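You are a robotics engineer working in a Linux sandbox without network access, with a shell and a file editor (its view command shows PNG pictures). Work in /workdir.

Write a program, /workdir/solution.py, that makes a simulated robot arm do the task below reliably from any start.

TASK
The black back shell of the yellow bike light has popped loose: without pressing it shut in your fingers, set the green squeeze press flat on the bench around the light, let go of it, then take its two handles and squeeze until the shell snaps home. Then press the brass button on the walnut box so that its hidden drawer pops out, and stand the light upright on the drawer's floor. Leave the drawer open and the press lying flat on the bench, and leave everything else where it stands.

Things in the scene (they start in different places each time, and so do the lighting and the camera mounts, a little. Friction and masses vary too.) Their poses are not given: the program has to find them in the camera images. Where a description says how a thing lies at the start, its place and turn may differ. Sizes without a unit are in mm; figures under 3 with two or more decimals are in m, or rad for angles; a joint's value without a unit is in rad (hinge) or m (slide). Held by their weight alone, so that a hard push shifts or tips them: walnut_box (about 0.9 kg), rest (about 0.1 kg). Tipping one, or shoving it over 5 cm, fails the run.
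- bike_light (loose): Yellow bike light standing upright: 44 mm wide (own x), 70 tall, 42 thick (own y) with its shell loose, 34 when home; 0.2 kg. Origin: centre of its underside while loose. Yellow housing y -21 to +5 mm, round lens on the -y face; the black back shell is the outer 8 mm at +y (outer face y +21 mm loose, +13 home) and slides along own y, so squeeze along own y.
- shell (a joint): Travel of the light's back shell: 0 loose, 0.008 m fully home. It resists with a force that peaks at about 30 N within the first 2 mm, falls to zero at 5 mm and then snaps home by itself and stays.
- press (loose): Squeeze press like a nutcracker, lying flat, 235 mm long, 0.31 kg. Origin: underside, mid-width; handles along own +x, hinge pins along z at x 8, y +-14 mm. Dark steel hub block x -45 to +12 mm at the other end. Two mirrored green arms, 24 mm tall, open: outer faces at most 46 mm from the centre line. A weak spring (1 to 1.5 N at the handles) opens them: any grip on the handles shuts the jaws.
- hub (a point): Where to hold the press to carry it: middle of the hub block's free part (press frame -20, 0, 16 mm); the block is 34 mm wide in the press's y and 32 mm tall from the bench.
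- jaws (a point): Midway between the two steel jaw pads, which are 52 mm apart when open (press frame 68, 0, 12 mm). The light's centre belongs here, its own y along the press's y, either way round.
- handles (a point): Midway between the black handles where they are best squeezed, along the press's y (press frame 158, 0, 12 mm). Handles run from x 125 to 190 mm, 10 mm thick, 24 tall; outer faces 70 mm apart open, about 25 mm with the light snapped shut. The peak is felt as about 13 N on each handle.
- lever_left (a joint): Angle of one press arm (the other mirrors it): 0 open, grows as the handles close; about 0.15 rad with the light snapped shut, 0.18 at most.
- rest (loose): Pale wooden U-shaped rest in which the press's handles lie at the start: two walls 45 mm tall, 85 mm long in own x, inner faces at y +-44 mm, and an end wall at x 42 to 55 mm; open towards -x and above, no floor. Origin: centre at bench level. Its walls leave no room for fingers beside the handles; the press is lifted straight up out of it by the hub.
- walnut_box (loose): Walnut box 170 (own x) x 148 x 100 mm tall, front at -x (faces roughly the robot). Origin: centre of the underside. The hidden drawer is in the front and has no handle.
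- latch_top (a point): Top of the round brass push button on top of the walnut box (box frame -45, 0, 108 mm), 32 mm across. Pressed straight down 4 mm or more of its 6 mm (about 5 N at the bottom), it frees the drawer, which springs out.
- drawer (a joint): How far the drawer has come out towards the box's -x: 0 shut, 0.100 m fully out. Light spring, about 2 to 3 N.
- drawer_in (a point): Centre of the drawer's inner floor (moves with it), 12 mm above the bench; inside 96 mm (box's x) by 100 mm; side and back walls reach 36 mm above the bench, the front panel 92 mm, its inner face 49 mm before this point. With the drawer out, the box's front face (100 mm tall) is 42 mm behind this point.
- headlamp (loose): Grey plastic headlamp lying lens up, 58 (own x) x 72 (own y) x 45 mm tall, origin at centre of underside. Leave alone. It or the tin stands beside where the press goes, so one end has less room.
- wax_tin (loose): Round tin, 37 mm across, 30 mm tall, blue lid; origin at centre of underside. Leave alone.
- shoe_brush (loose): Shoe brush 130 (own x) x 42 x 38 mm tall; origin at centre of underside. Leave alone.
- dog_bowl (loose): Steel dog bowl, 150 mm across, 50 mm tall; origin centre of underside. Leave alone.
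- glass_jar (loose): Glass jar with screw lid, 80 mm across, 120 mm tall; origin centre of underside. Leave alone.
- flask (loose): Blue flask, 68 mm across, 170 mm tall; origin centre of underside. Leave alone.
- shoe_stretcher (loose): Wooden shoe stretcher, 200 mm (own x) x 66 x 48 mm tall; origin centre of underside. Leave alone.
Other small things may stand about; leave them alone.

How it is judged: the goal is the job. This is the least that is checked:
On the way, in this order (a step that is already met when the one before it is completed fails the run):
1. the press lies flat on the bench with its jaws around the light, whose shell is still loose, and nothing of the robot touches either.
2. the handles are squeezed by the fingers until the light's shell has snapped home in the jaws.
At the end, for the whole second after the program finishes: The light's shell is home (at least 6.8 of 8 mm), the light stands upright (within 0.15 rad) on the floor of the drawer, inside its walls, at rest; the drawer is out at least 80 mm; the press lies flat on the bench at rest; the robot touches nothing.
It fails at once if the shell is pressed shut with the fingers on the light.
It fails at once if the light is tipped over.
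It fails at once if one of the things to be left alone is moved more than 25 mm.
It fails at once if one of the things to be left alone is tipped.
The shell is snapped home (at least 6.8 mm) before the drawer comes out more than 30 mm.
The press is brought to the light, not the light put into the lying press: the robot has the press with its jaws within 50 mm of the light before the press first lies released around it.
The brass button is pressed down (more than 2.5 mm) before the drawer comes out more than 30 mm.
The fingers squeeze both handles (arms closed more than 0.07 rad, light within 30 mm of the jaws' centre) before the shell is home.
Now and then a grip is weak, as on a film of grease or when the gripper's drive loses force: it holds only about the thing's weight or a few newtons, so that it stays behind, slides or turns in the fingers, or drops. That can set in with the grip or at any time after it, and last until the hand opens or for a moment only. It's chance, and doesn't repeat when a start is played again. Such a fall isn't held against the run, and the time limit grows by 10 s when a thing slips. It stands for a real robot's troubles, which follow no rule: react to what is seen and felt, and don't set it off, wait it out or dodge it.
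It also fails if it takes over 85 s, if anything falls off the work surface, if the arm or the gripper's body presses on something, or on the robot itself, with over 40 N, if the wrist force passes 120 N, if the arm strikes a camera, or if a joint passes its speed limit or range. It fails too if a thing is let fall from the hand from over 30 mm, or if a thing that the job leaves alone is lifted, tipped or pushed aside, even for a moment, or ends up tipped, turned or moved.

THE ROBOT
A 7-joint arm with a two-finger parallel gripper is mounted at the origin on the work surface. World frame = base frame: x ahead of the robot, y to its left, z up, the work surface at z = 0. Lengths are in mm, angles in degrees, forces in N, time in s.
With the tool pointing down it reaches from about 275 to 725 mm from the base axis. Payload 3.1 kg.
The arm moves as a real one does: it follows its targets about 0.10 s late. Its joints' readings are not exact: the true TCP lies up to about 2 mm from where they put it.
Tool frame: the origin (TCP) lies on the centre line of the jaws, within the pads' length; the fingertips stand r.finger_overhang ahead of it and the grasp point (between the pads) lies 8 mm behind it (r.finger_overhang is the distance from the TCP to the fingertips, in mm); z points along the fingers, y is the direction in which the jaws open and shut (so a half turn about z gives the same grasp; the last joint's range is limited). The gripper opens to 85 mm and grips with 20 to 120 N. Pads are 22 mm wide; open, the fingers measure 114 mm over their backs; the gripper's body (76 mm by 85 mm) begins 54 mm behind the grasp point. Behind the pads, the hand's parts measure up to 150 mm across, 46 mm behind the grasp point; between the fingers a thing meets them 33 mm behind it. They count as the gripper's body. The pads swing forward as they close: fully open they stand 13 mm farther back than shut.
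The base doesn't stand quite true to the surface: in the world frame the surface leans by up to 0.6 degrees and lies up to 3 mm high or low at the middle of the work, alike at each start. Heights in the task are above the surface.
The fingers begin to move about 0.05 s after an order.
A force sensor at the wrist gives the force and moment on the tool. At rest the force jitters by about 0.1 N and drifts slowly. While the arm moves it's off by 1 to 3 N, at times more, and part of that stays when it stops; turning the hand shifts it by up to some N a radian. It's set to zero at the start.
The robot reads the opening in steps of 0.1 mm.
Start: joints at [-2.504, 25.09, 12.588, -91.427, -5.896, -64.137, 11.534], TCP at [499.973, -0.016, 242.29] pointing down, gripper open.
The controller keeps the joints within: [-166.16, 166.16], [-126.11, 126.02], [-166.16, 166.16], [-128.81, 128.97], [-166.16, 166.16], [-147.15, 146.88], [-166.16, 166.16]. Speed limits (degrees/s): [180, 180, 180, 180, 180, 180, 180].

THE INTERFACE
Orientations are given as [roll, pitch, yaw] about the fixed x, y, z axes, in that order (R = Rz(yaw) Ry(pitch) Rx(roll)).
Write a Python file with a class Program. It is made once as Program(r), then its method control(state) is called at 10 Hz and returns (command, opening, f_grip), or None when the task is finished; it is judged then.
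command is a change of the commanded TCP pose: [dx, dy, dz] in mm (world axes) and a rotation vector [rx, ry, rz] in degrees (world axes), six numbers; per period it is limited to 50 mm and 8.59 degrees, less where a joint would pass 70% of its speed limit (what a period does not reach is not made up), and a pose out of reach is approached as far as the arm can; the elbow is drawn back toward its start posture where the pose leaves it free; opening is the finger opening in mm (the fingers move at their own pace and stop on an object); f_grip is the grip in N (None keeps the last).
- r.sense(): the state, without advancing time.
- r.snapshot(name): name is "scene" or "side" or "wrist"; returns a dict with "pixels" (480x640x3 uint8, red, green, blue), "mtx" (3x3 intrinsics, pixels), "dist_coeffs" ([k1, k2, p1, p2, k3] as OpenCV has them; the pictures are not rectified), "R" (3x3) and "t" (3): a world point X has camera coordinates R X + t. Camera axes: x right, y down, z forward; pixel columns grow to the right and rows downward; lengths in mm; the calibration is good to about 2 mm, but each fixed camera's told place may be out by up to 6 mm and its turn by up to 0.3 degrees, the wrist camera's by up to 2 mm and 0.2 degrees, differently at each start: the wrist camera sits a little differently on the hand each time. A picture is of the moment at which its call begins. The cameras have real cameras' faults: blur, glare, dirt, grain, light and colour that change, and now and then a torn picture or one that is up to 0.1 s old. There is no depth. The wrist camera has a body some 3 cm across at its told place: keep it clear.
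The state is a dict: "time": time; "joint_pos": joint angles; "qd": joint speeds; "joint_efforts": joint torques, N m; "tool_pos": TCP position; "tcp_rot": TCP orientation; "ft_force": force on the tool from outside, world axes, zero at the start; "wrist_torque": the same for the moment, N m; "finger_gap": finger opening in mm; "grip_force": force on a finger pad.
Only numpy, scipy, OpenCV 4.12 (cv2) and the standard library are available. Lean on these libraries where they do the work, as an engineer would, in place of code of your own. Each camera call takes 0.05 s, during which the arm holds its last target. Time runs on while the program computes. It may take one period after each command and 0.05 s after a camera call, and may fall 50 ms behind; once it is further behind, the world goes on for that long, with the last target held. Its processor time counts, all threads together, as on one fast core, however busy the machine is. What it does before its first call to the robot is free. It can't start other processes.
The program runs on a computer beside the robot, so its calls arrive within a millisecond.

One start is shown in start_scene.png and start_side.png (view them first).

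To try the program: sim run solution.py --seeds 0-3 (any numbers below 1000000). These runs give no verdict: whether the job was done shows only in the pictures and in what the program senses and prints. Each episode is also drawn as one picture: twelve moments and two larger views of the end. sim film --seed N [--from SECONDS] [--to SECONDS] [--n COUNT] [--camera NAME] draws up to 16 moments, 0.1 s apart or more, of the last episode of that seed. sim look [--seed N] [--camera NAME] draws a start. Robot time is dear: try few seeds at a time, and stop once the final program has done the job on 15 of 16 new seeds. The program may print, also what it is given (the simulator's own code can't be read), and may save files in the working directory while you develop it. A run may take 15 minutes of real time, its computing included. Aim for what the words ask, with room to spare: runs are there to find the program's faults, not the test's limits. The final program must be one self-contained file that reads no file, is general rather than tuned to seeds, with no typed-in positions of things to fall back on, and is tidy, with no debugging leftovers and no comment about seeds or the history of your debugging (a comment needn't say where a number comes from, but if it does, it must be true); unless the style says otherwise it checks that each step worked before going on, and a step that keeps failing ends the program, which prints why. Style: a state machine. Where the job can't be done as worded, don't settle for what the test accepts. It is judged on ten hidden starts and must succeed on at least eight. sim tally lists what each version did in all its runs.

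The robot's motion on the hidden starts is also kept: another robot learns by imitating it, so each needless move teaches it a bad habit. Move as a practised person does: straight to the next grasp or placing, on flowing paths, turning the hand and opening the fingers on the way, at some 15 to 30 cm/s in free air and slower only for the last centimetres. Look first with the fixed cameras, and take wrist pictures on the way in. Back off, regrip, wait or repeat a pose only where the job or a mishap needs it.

View /workdir/start_scene.png

View /workdir/start_side.png

```bash
cd /workdir; ls -la; sim --help; sim run --help; sim look --help; sim film --help; nproc; python3 -c "import cv2,scipy,numpy;print(cv2.__version__,scipy.__version__,numpy.__version__)"; python3 -c "import matplotlib"
```

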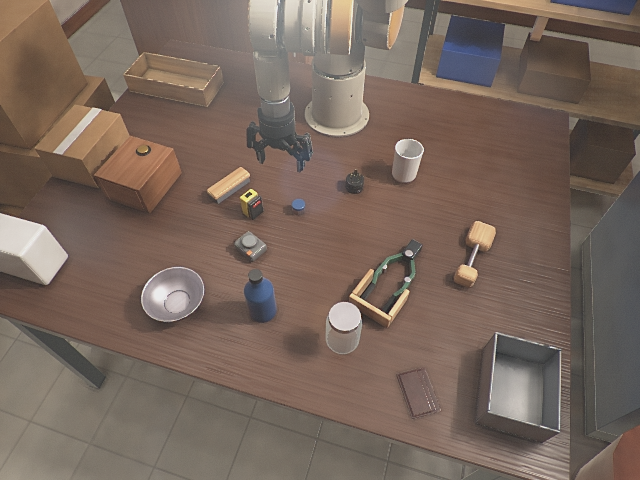

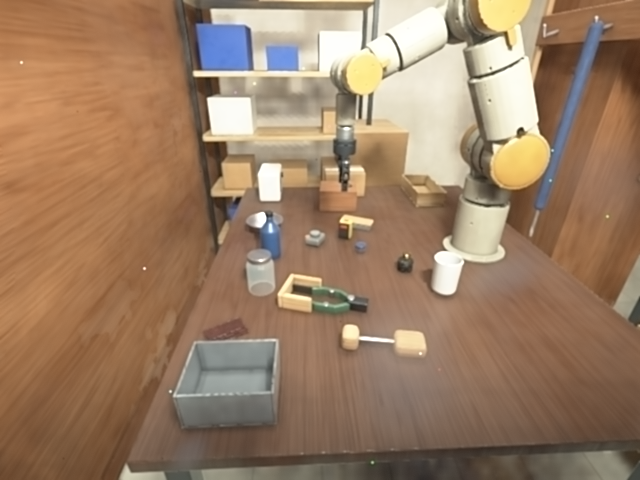

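```text
total 764
drwxr-xr-x  3 agent agent   4096 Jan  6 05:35 .
drwxr-xr-x 23 root  root    4096 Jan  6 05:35 ..
drwxr-xr-x  2 agent agent   4096 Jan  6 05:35 pics
-rw-r--r--  1 agent agent 440201 Jan  1  1970 start_scene.png
-rw-r--r--  1 agent agent 325817 Jan  1  1970 start_side.png
usage: sim [-h] {run,look,film,tally} ...

positional arguments:
  {run,look,film,tally}

options:
  -h, --help            show this help message and exit
usage: sim run [-h] [--seeds SEEDS] [--film] program

positional arguments:
  program

options:
  -h, --help     show this help message and exit
  --seeds SEEDS
  --film
usage: sim look [-h] [--seed SEED] [--camera CAMERA]

options:
  -h, --help       show this help message and exit
  --seed SEED
  --camera CAMERA
usage: sim film [-h] [--seed SEED] [--from START] [--to STOP] [--n N]
                [--camera CAMERA]

options:
  -h, --help       show this help message and exit
  --seed SEED
  --from START
  --to STOP
  --n N
  --camera CAMERA
4
4.12.0 1.16.1 2.3.5
Traceback (most recent call last):
  File "<string>", line 1, in <module>
    import matplotlib
ModuleNotFoundError: No module named 'matplotlib'
```

```bash
cd /workdir; for s in 1 2 3; do sim look --seed $s; done; sim look --seed 1 --camera wrist; ls -la pics; sim tally
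```

```text
picture: /workdir/pics/look_1.png
picture: /workdir/pics/look_2.png
picture: /workdir/pics/look_3.png
picture: /workdir/pics/look_4.png
total 1660
drwxr-xr-x 2 agent agent   4096 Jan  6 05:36 .
drwxr-xr-x 3 agent agent   4096 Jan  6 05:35 ..
-rw-r--r-- 1 agent agent 445256 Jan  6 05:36 look_1.png
-rw-r--r-- 1 agent agent 451982 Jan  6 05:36 look_2.png
-rw-r--r-- 1 agent agent 446637 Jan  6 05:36 look_3.png
-rw-r--r-- 1 agent agent 339668 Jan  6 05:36 look_4.png
no runs yet
```

View /workdir/pics/look_1.png

View /workdir/pics/look_2.png

View /workdir/pics/look_3.png

View /workdir/pics/look_4.png

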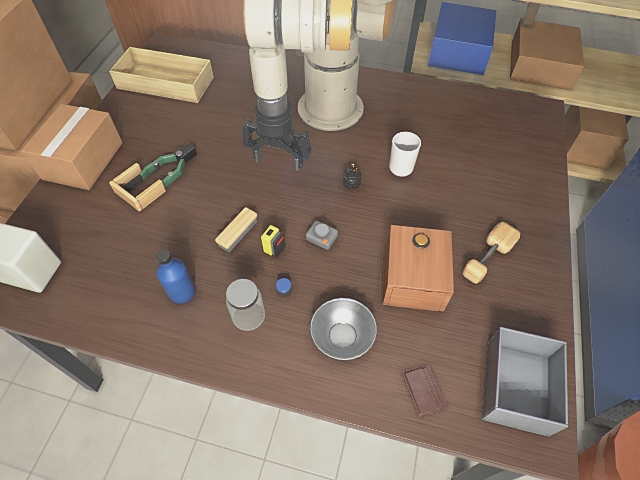

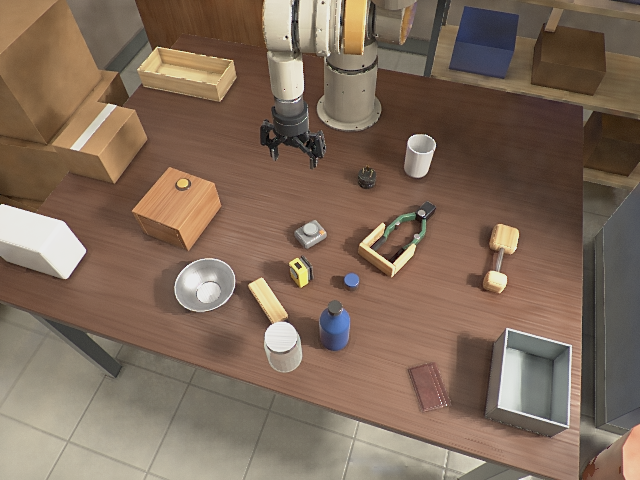

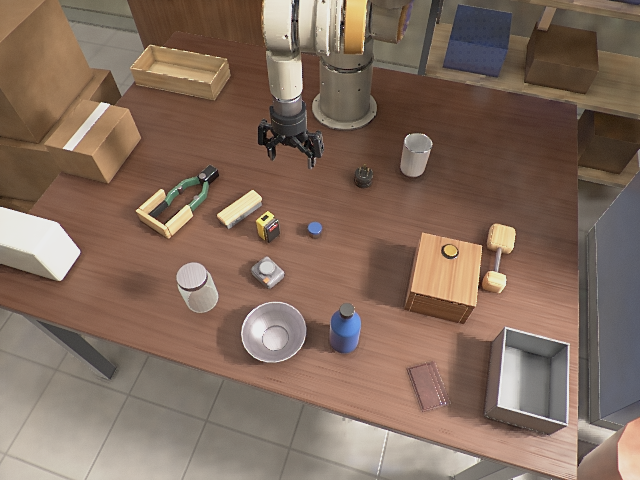

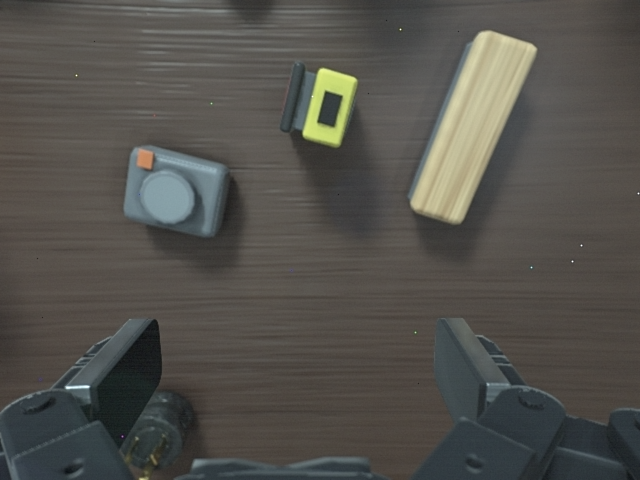

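```bash
cd /workdir; mkdir -p data; cat > cap.py <<'E'
import numpy as np, pickle, os, time
class Program:
    def __init__(s, r):
        s.r=r
    def control(s, st):
        d={n:s.r.snapshot(n) for n in ("scene","side","wrist")}
        d['state']=st
        k=len([f for f in os.listdir('/workdir/data') if f.startswith('st_')])
        pickle.dump(d,open(f'/workdir/data/st_{time.time():.3f}.pkl','wb'))
        np.set_printoptions(precision=3,suppress=True)
        print(st, s.r.finger_overhang, [a for a in dir(s.r) if a[0]!='_'])
        for n in ("scene","side","wrist"):
            c=d[n]; print(n,c['mtx'].ravel(),c['dist_coeffs'],-c['R'].T@c['t'],c['R'].ravel())
        return None
E
time sim run cap.py --seeds 0-1; ls data
```

```text
seed 0: ran (1.45 s)
  peaks (forces smoothed over 0.04 s; joint_speed as a share of its limit): {'wrist_N': 0.23, 'joint_speed': 0.0}
  printed:
    {'time': 0.0, 'joint_pos': array([ -2.501,  25.094,  12.638, -91.434,  -5.826, -64.138,  11.535]), 'qd': array([-0.252, -0.073, -0.216,  0.038, -0.017,  0.083,  0.013]), 'joint_efforts': array([ -0.229, -87.617,  -3.194,  30.41 ,  -1.868,   0.013,   0.066]), 'tool_pos': array([499.874,   0.803, 242.102]), 'tcp_rot': array([-179.921,    0.027,    0.015]), 'ft_force': array([0., 0., 0.]), 'wrist_torque': array([-0.002, -0.001, -0.003]), 'grip_force': 0.0, 'finger_gap': 85.392} 11.0 ['PlanningError', 'finger_overhang', 'sense', 'snapshot']
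    scene [463.113   0.    319.707   0.    462.913 245.06    0.      0.      1.   ] [-0.007 -0.053 -0.001  0.     0.036] [1183.833  298.753 1045.458] [-0.303  0.953  0.004  0.797  0.256 -0.547 -0.523 -0.162 -0.837]
    side [349.693   0.    320.847   0.    349.48  244.407   0.      0.      1.   ] [0. 0. 0. 0. 0.] [ 623.652 1127.032  586.525] [-1.     0.013  0.023 -0.015  0.438 -0.899 -0.022 -0.899 -0.438]
    wrist [450.69   0.   319.88   0.   450.69 241.25   0.     0.     1.  ] [0.141 0.    0.    0.    0.   ] [568.837  -4.817 374.377] [-0.001 -1.    -0.002 -0.962  0.     0.274 -0.274  0.002 -0.962]
seed 1: ran (1.45 s)
  peaks (forces smoothed over 0.04 s; joint_speed as a share of its limit): {'wrist_N': 0.23, 'joint_speed': 0.0}
  printed:
    {'time': 0.0, 'joint_pos': array([ -2.5  ,  25.094,  12.637, -91.435,  -5.826, -64.136,  11.533]), 'qd': array([-0.242, -0.048, -0.085,  0.097, -0.008,  0.031,  0.033]), 'joint_efforts': array([ -0.219, -87.545,  -3.159,  30.495,  -1.804,   0.041,   0.065]), 'tool_pos': array([499.876,   0.803, 242.092]), 'tcp_rot': array([-179.92 ,    0.027,    0.016]), 'ft_force': array([0., 0., 0.]), 'wrist_torque': array([ 0.003, -0.007,  0.002]), 'grip_force': 0.0, 'finger_gap': 85.392} 11.0 ['PlanningError', 'finger_overhang', 'sense', 'snapshot']
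    scene [463.113   0.    319.707   0.    462.913 245.06    0.      0.      1.   ] [-0.007 -0.053 -0.001  0.     0.036] [1186.44   277.19  1007.154] [-0.257  0.966  0.004  0.804  0.216 -0.555 -0.537 -0.14  -0.832]
    side [349.693   0.    320.847   0.    349.48  244.407   0.      0.      1.   ] [0. 0. 0. 0. 0.] [ 623.289 1141.417  600.889] [-0.999  0.036 -0.015  0.03   0.445 -0.895 -0.026 -0.895 -0.446]
    wrist [450.69   0.   319.88   0.   450.69 241.25   0.     0.     1.  ] [0.141 0.    0.    0.    0.   ] [568.837  -4.818 374.377] [-0.001 -1.    -0.002 -0.962  0.     0.274 -0.274  0.002 -0.962]
2 run
st_1799213809.019.pkl
st_1799213809.807.pkl

real	0m4.104s
user	0m0.016s
sys	0m0.012s
```

```bash
cd /workdir; sed -i '/print(/d;/for n in ("scene","side","wrist"):$/d' cap.py; cat cap.py; sim run cap.py --seeds 2-23 | tail -3; python3 - <<'E'
import os,glob,pickle,cv2,numpy as np
fs=sorted(glob.glob('data/st_*.pkl'))
for i,f in enumerate(fs): os.rename(f,f'data/s{i}.pkl')
D=[pickle.load(open(f'data/s{i}.pkl','rb')) for i in range(len(fs))]
for k in range(2):
  ims=[d['scene']['pixels'][:,:,::-1] for d in D[k*12:k*12+12]]
  cv2.imwrite(f'pics/m{k}.png',np.vstack([np.hstack([im[60:420] for im in ims[i:i+3]]) for i in range(0,12,3)]))
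ims=[cv2.resize(d['wrist']['pixels'][:,:,::-1],(320,240)) for d in D]
cv2.imwrite(f'pics/mw.png',np.vstack([np.hstack(ims[i:i+6]) for i in range(0,24,6)]))
E
```

View /workdir/pics/m0.png

View /workdir/pics/m1.png

View /workdir/pics/mw.png

```text
import numpy as np, pickle, os, time
class Program:
    def __init__(s, r):
        s.r=r
    def control(s, st):
        d={n:s.r.snapshot(n) for n in ("scene","side","wrist")}
        d['state']=st
        k=len([f for f in os.listdir('/workdir/data') if f.startswith('st_')])
        pickle.dump(d,open(f'/workdir/data/st_{time.time():.3f}.pkl','wb'))
        np.set_printoptions(precision=3,suppress=True)
        return None
seed 23: ran (1.45 s)
  peaks (forces smoothed over 0.04 s; joint_speed as a share of its limit): {'wrist_N': 0.23, 'joint_speed': 0.0}
22 run
```

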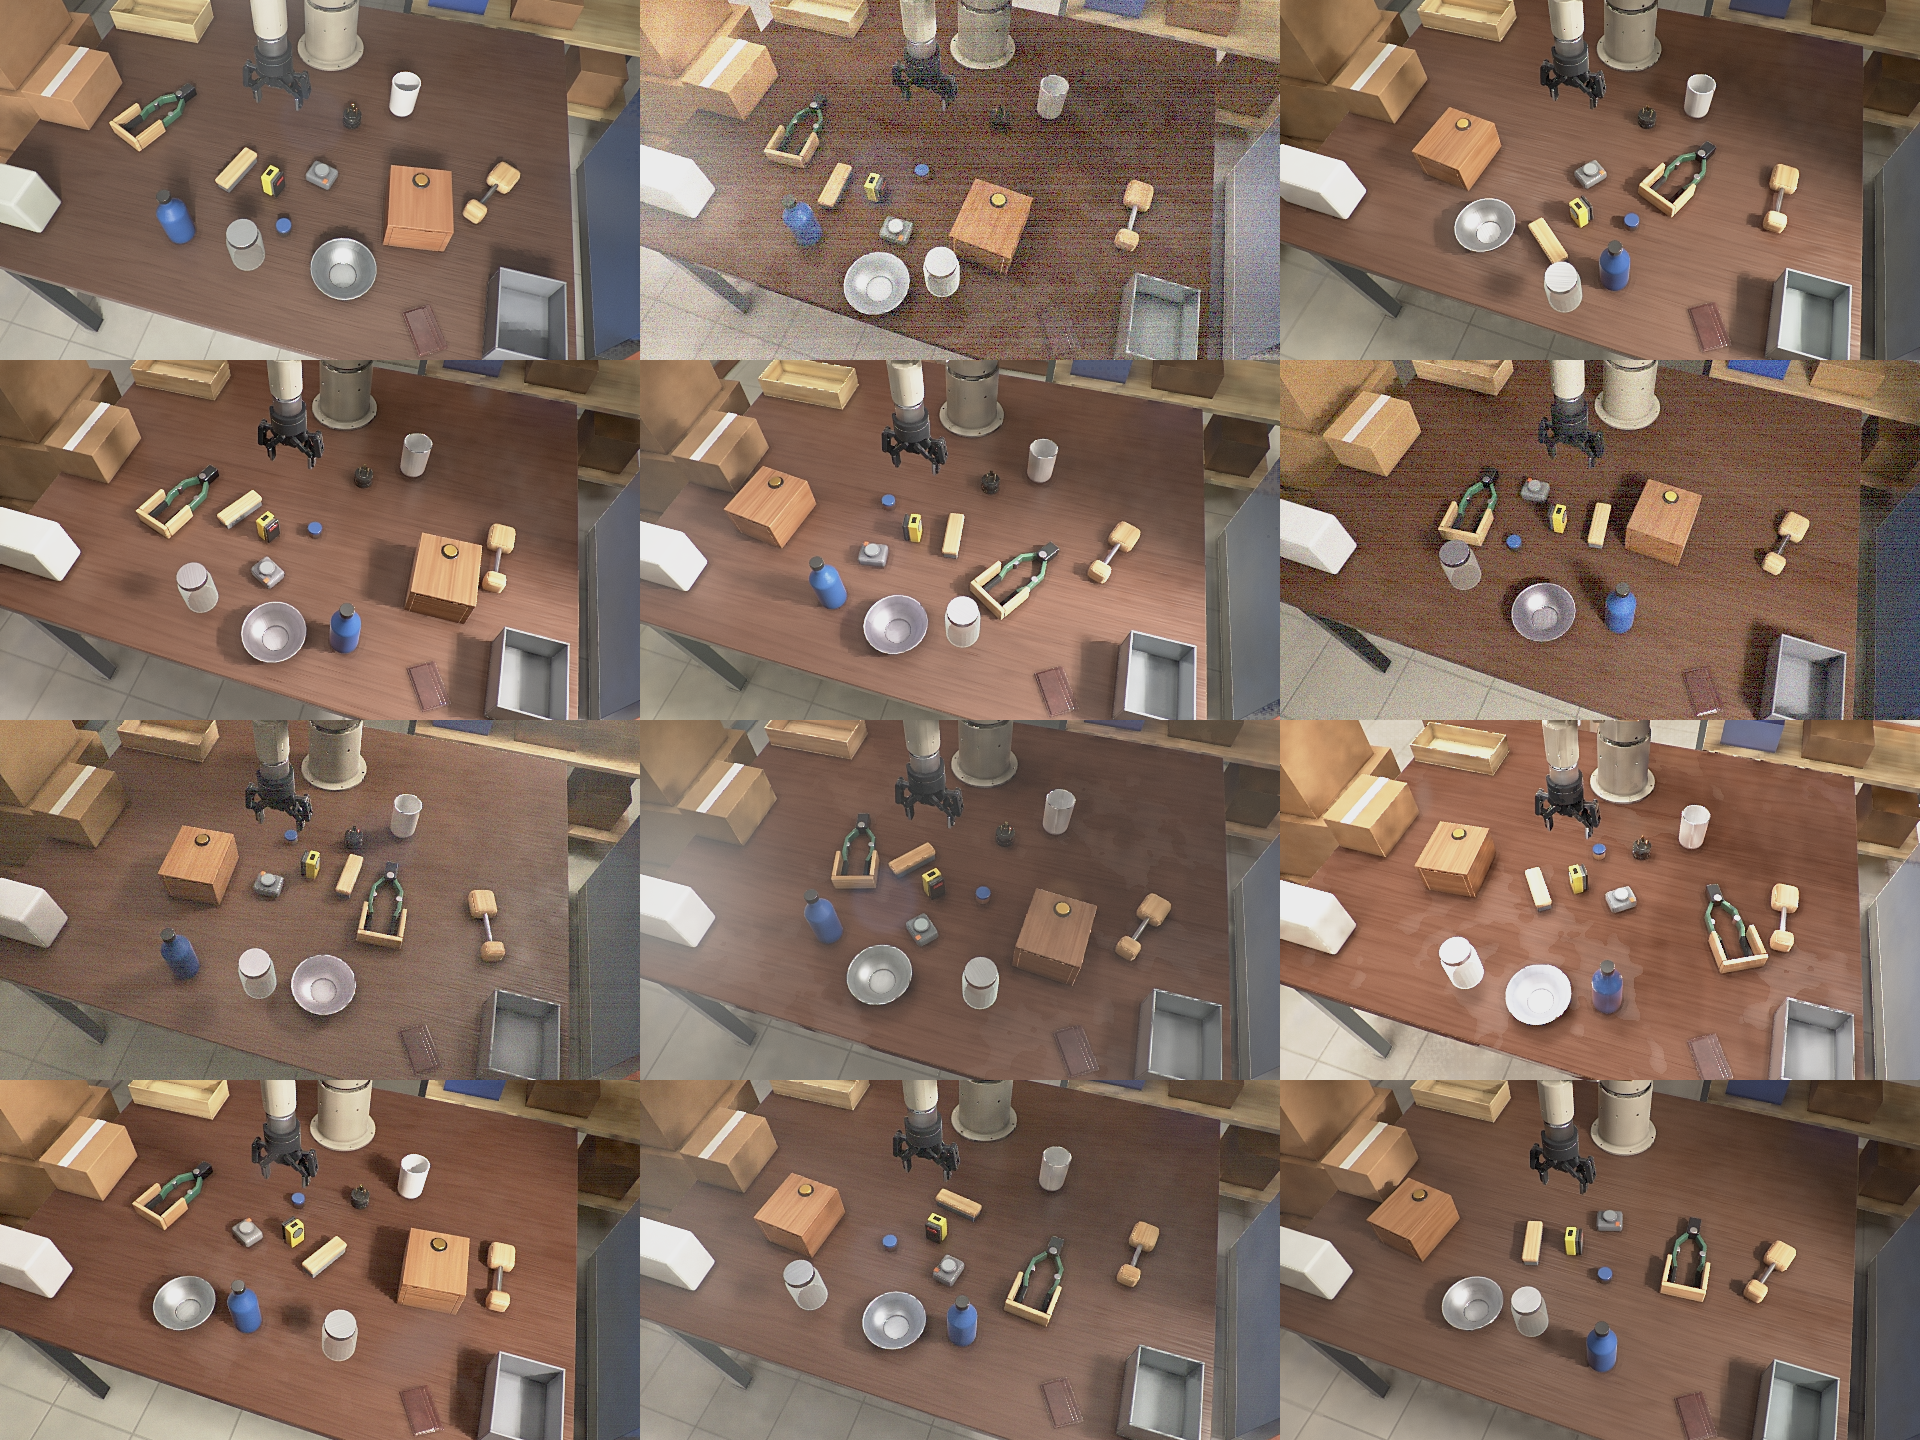

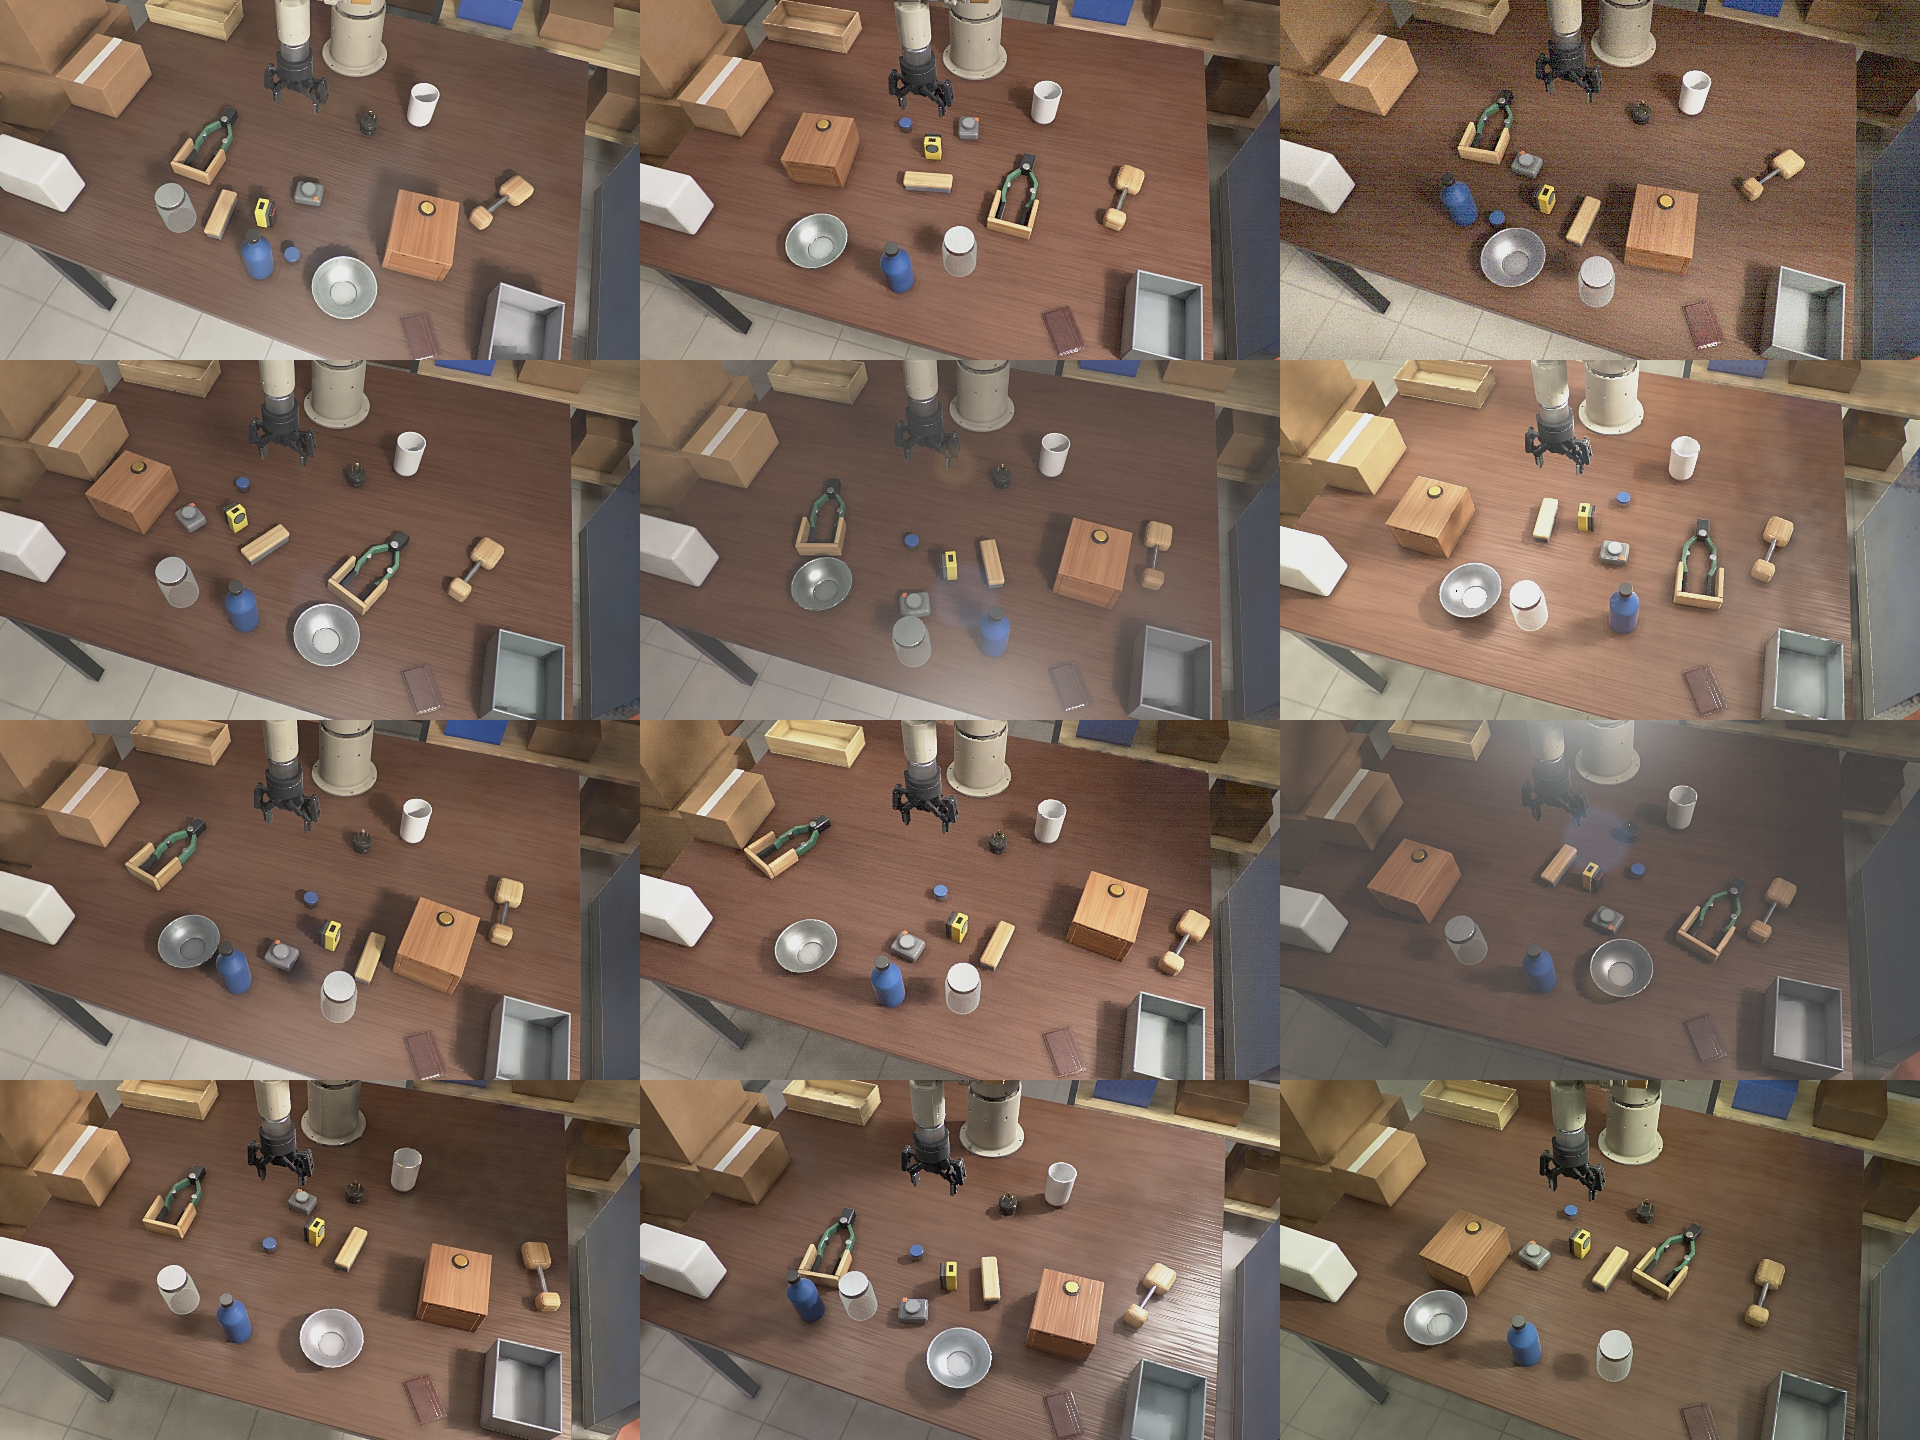

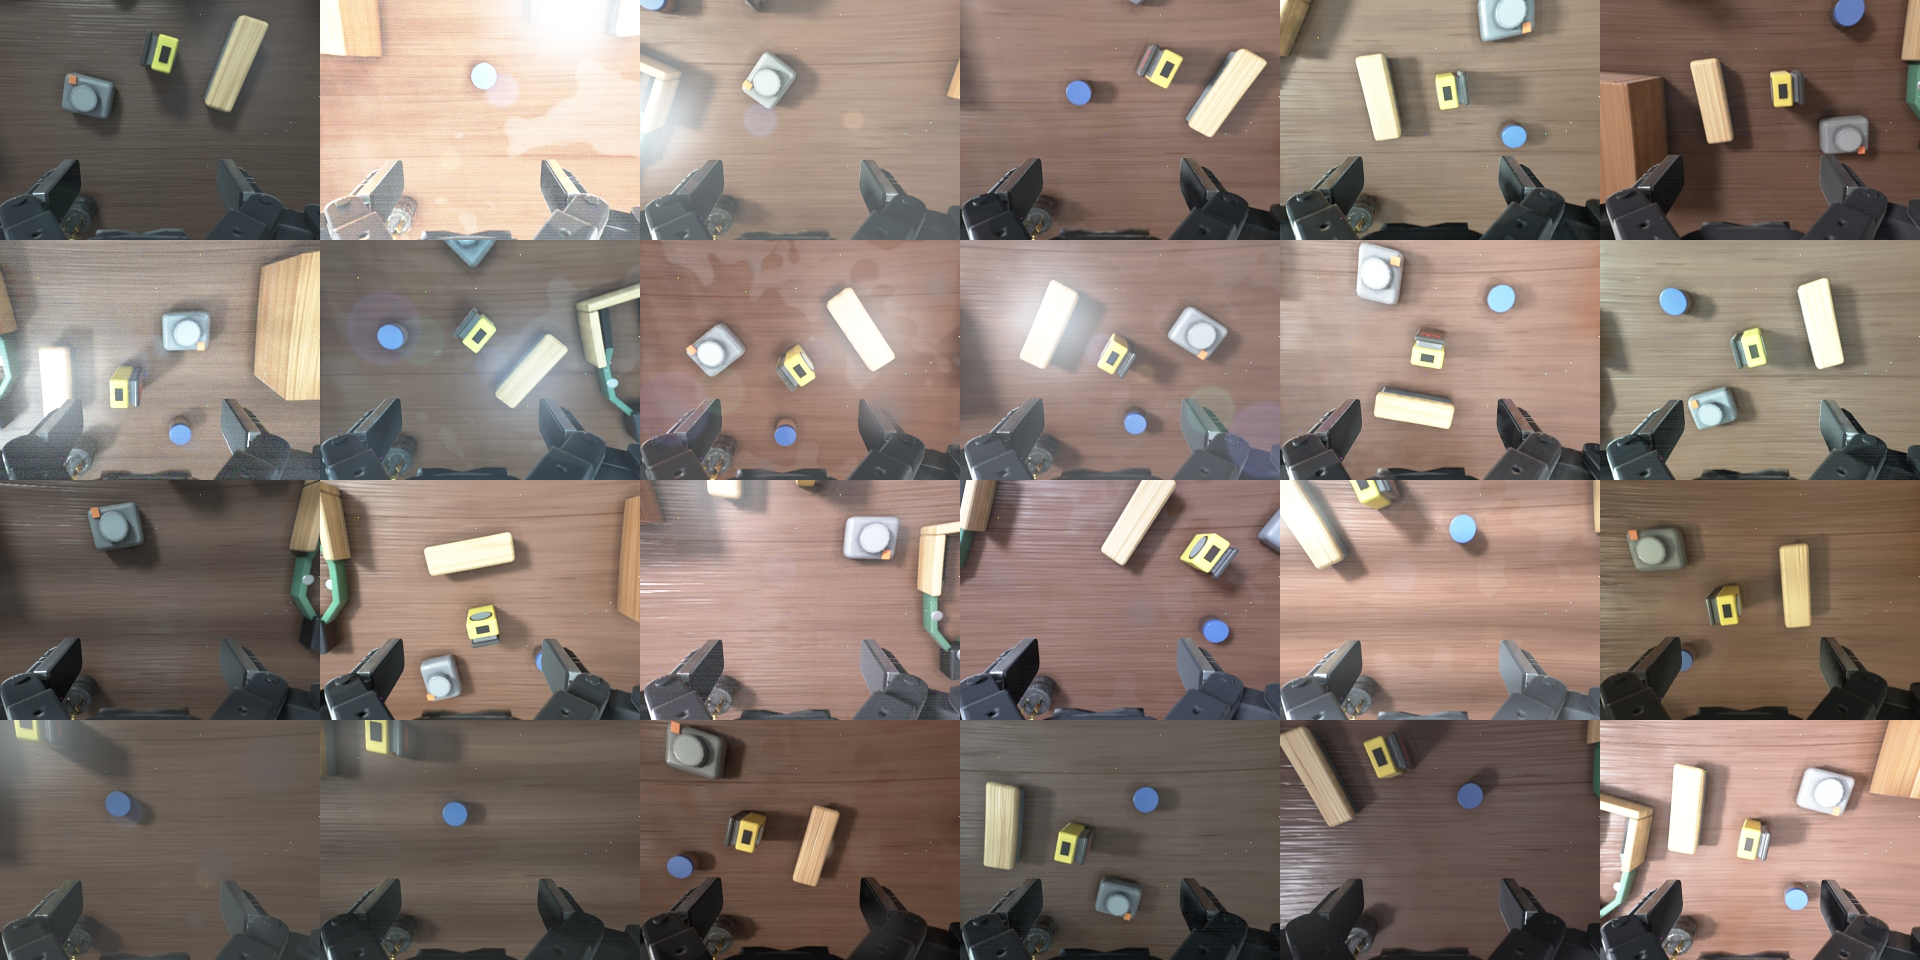

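```bash
cd /workdir; cat > util.py <<'E'
import pickle,cv2,numpy as np
def load(i): return pickle.load(open(f'/workdir/data/s{i}.pkl','rb'))
def proj(c,P):
    P=np.asarray(P,float); X=P.reshape(-1,3)@c['R'].T+c['t']
    x=X[:,0]/X[:,2]; y=X[:,1]/X[:,2]; k1,k2,p1,p2,k3=c['dist_coeffs']; r=x*x+y*y
    f=1+r*(k1+r*(k2+r*k3)); xd=x*f+2*p1*x*y+p2*(r+2*x*x); yd=y*f+p1*(r+2*y*y)+2*p2*x*y
    K=c['mtx']; return np.stack([K[0,0]*xd+K[0,2],K[1,1]*yd+K[1,2]],-1).reshape(P.shape[:-1]+(2,))
def top(c,z,x0,x1,y0,y1,s):
    X,Y=np.meshgrid(np.arange(x0,x1,s),np.arange(y0,y1,s),indexing='ij')
    uv=proj(c,np.stack([X,Y,X*0+z],-1)).astype(np.float32)
    return cv2.remap(c['pixels'],uv[...,0],uv[...,1],cv2.INTER_CUBIC)
E
python3 - <<'E'
from util import *
ims=[]
for i in range(12):
    d=load(i); im=top(d['scene'],24,200,950,-600,600,2)[:,:,::-1].copy()
    for r in (275,725): cv2.circle(im,(300,-100),r//2,(0,255,0),1)
    ims.append(im)
cv2.imwrite('pics/a.png',np.vstack([np.hstack(ims[i:i+3]) for i in range(0,12,3)]))
ims=[cv2.resize(load(i)['side']['pixels'][150:400,150:550,::-1],None,fx=1.6,fy=1.6) for i in range(9)]
cv2.imwrite('pics/b.png',np.vstack([np.hstack(ims[i:i+3]) for i in range(0,9,3)]))
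E
```

View /workdir/pics/a.png

View /workdir/pics/b.png

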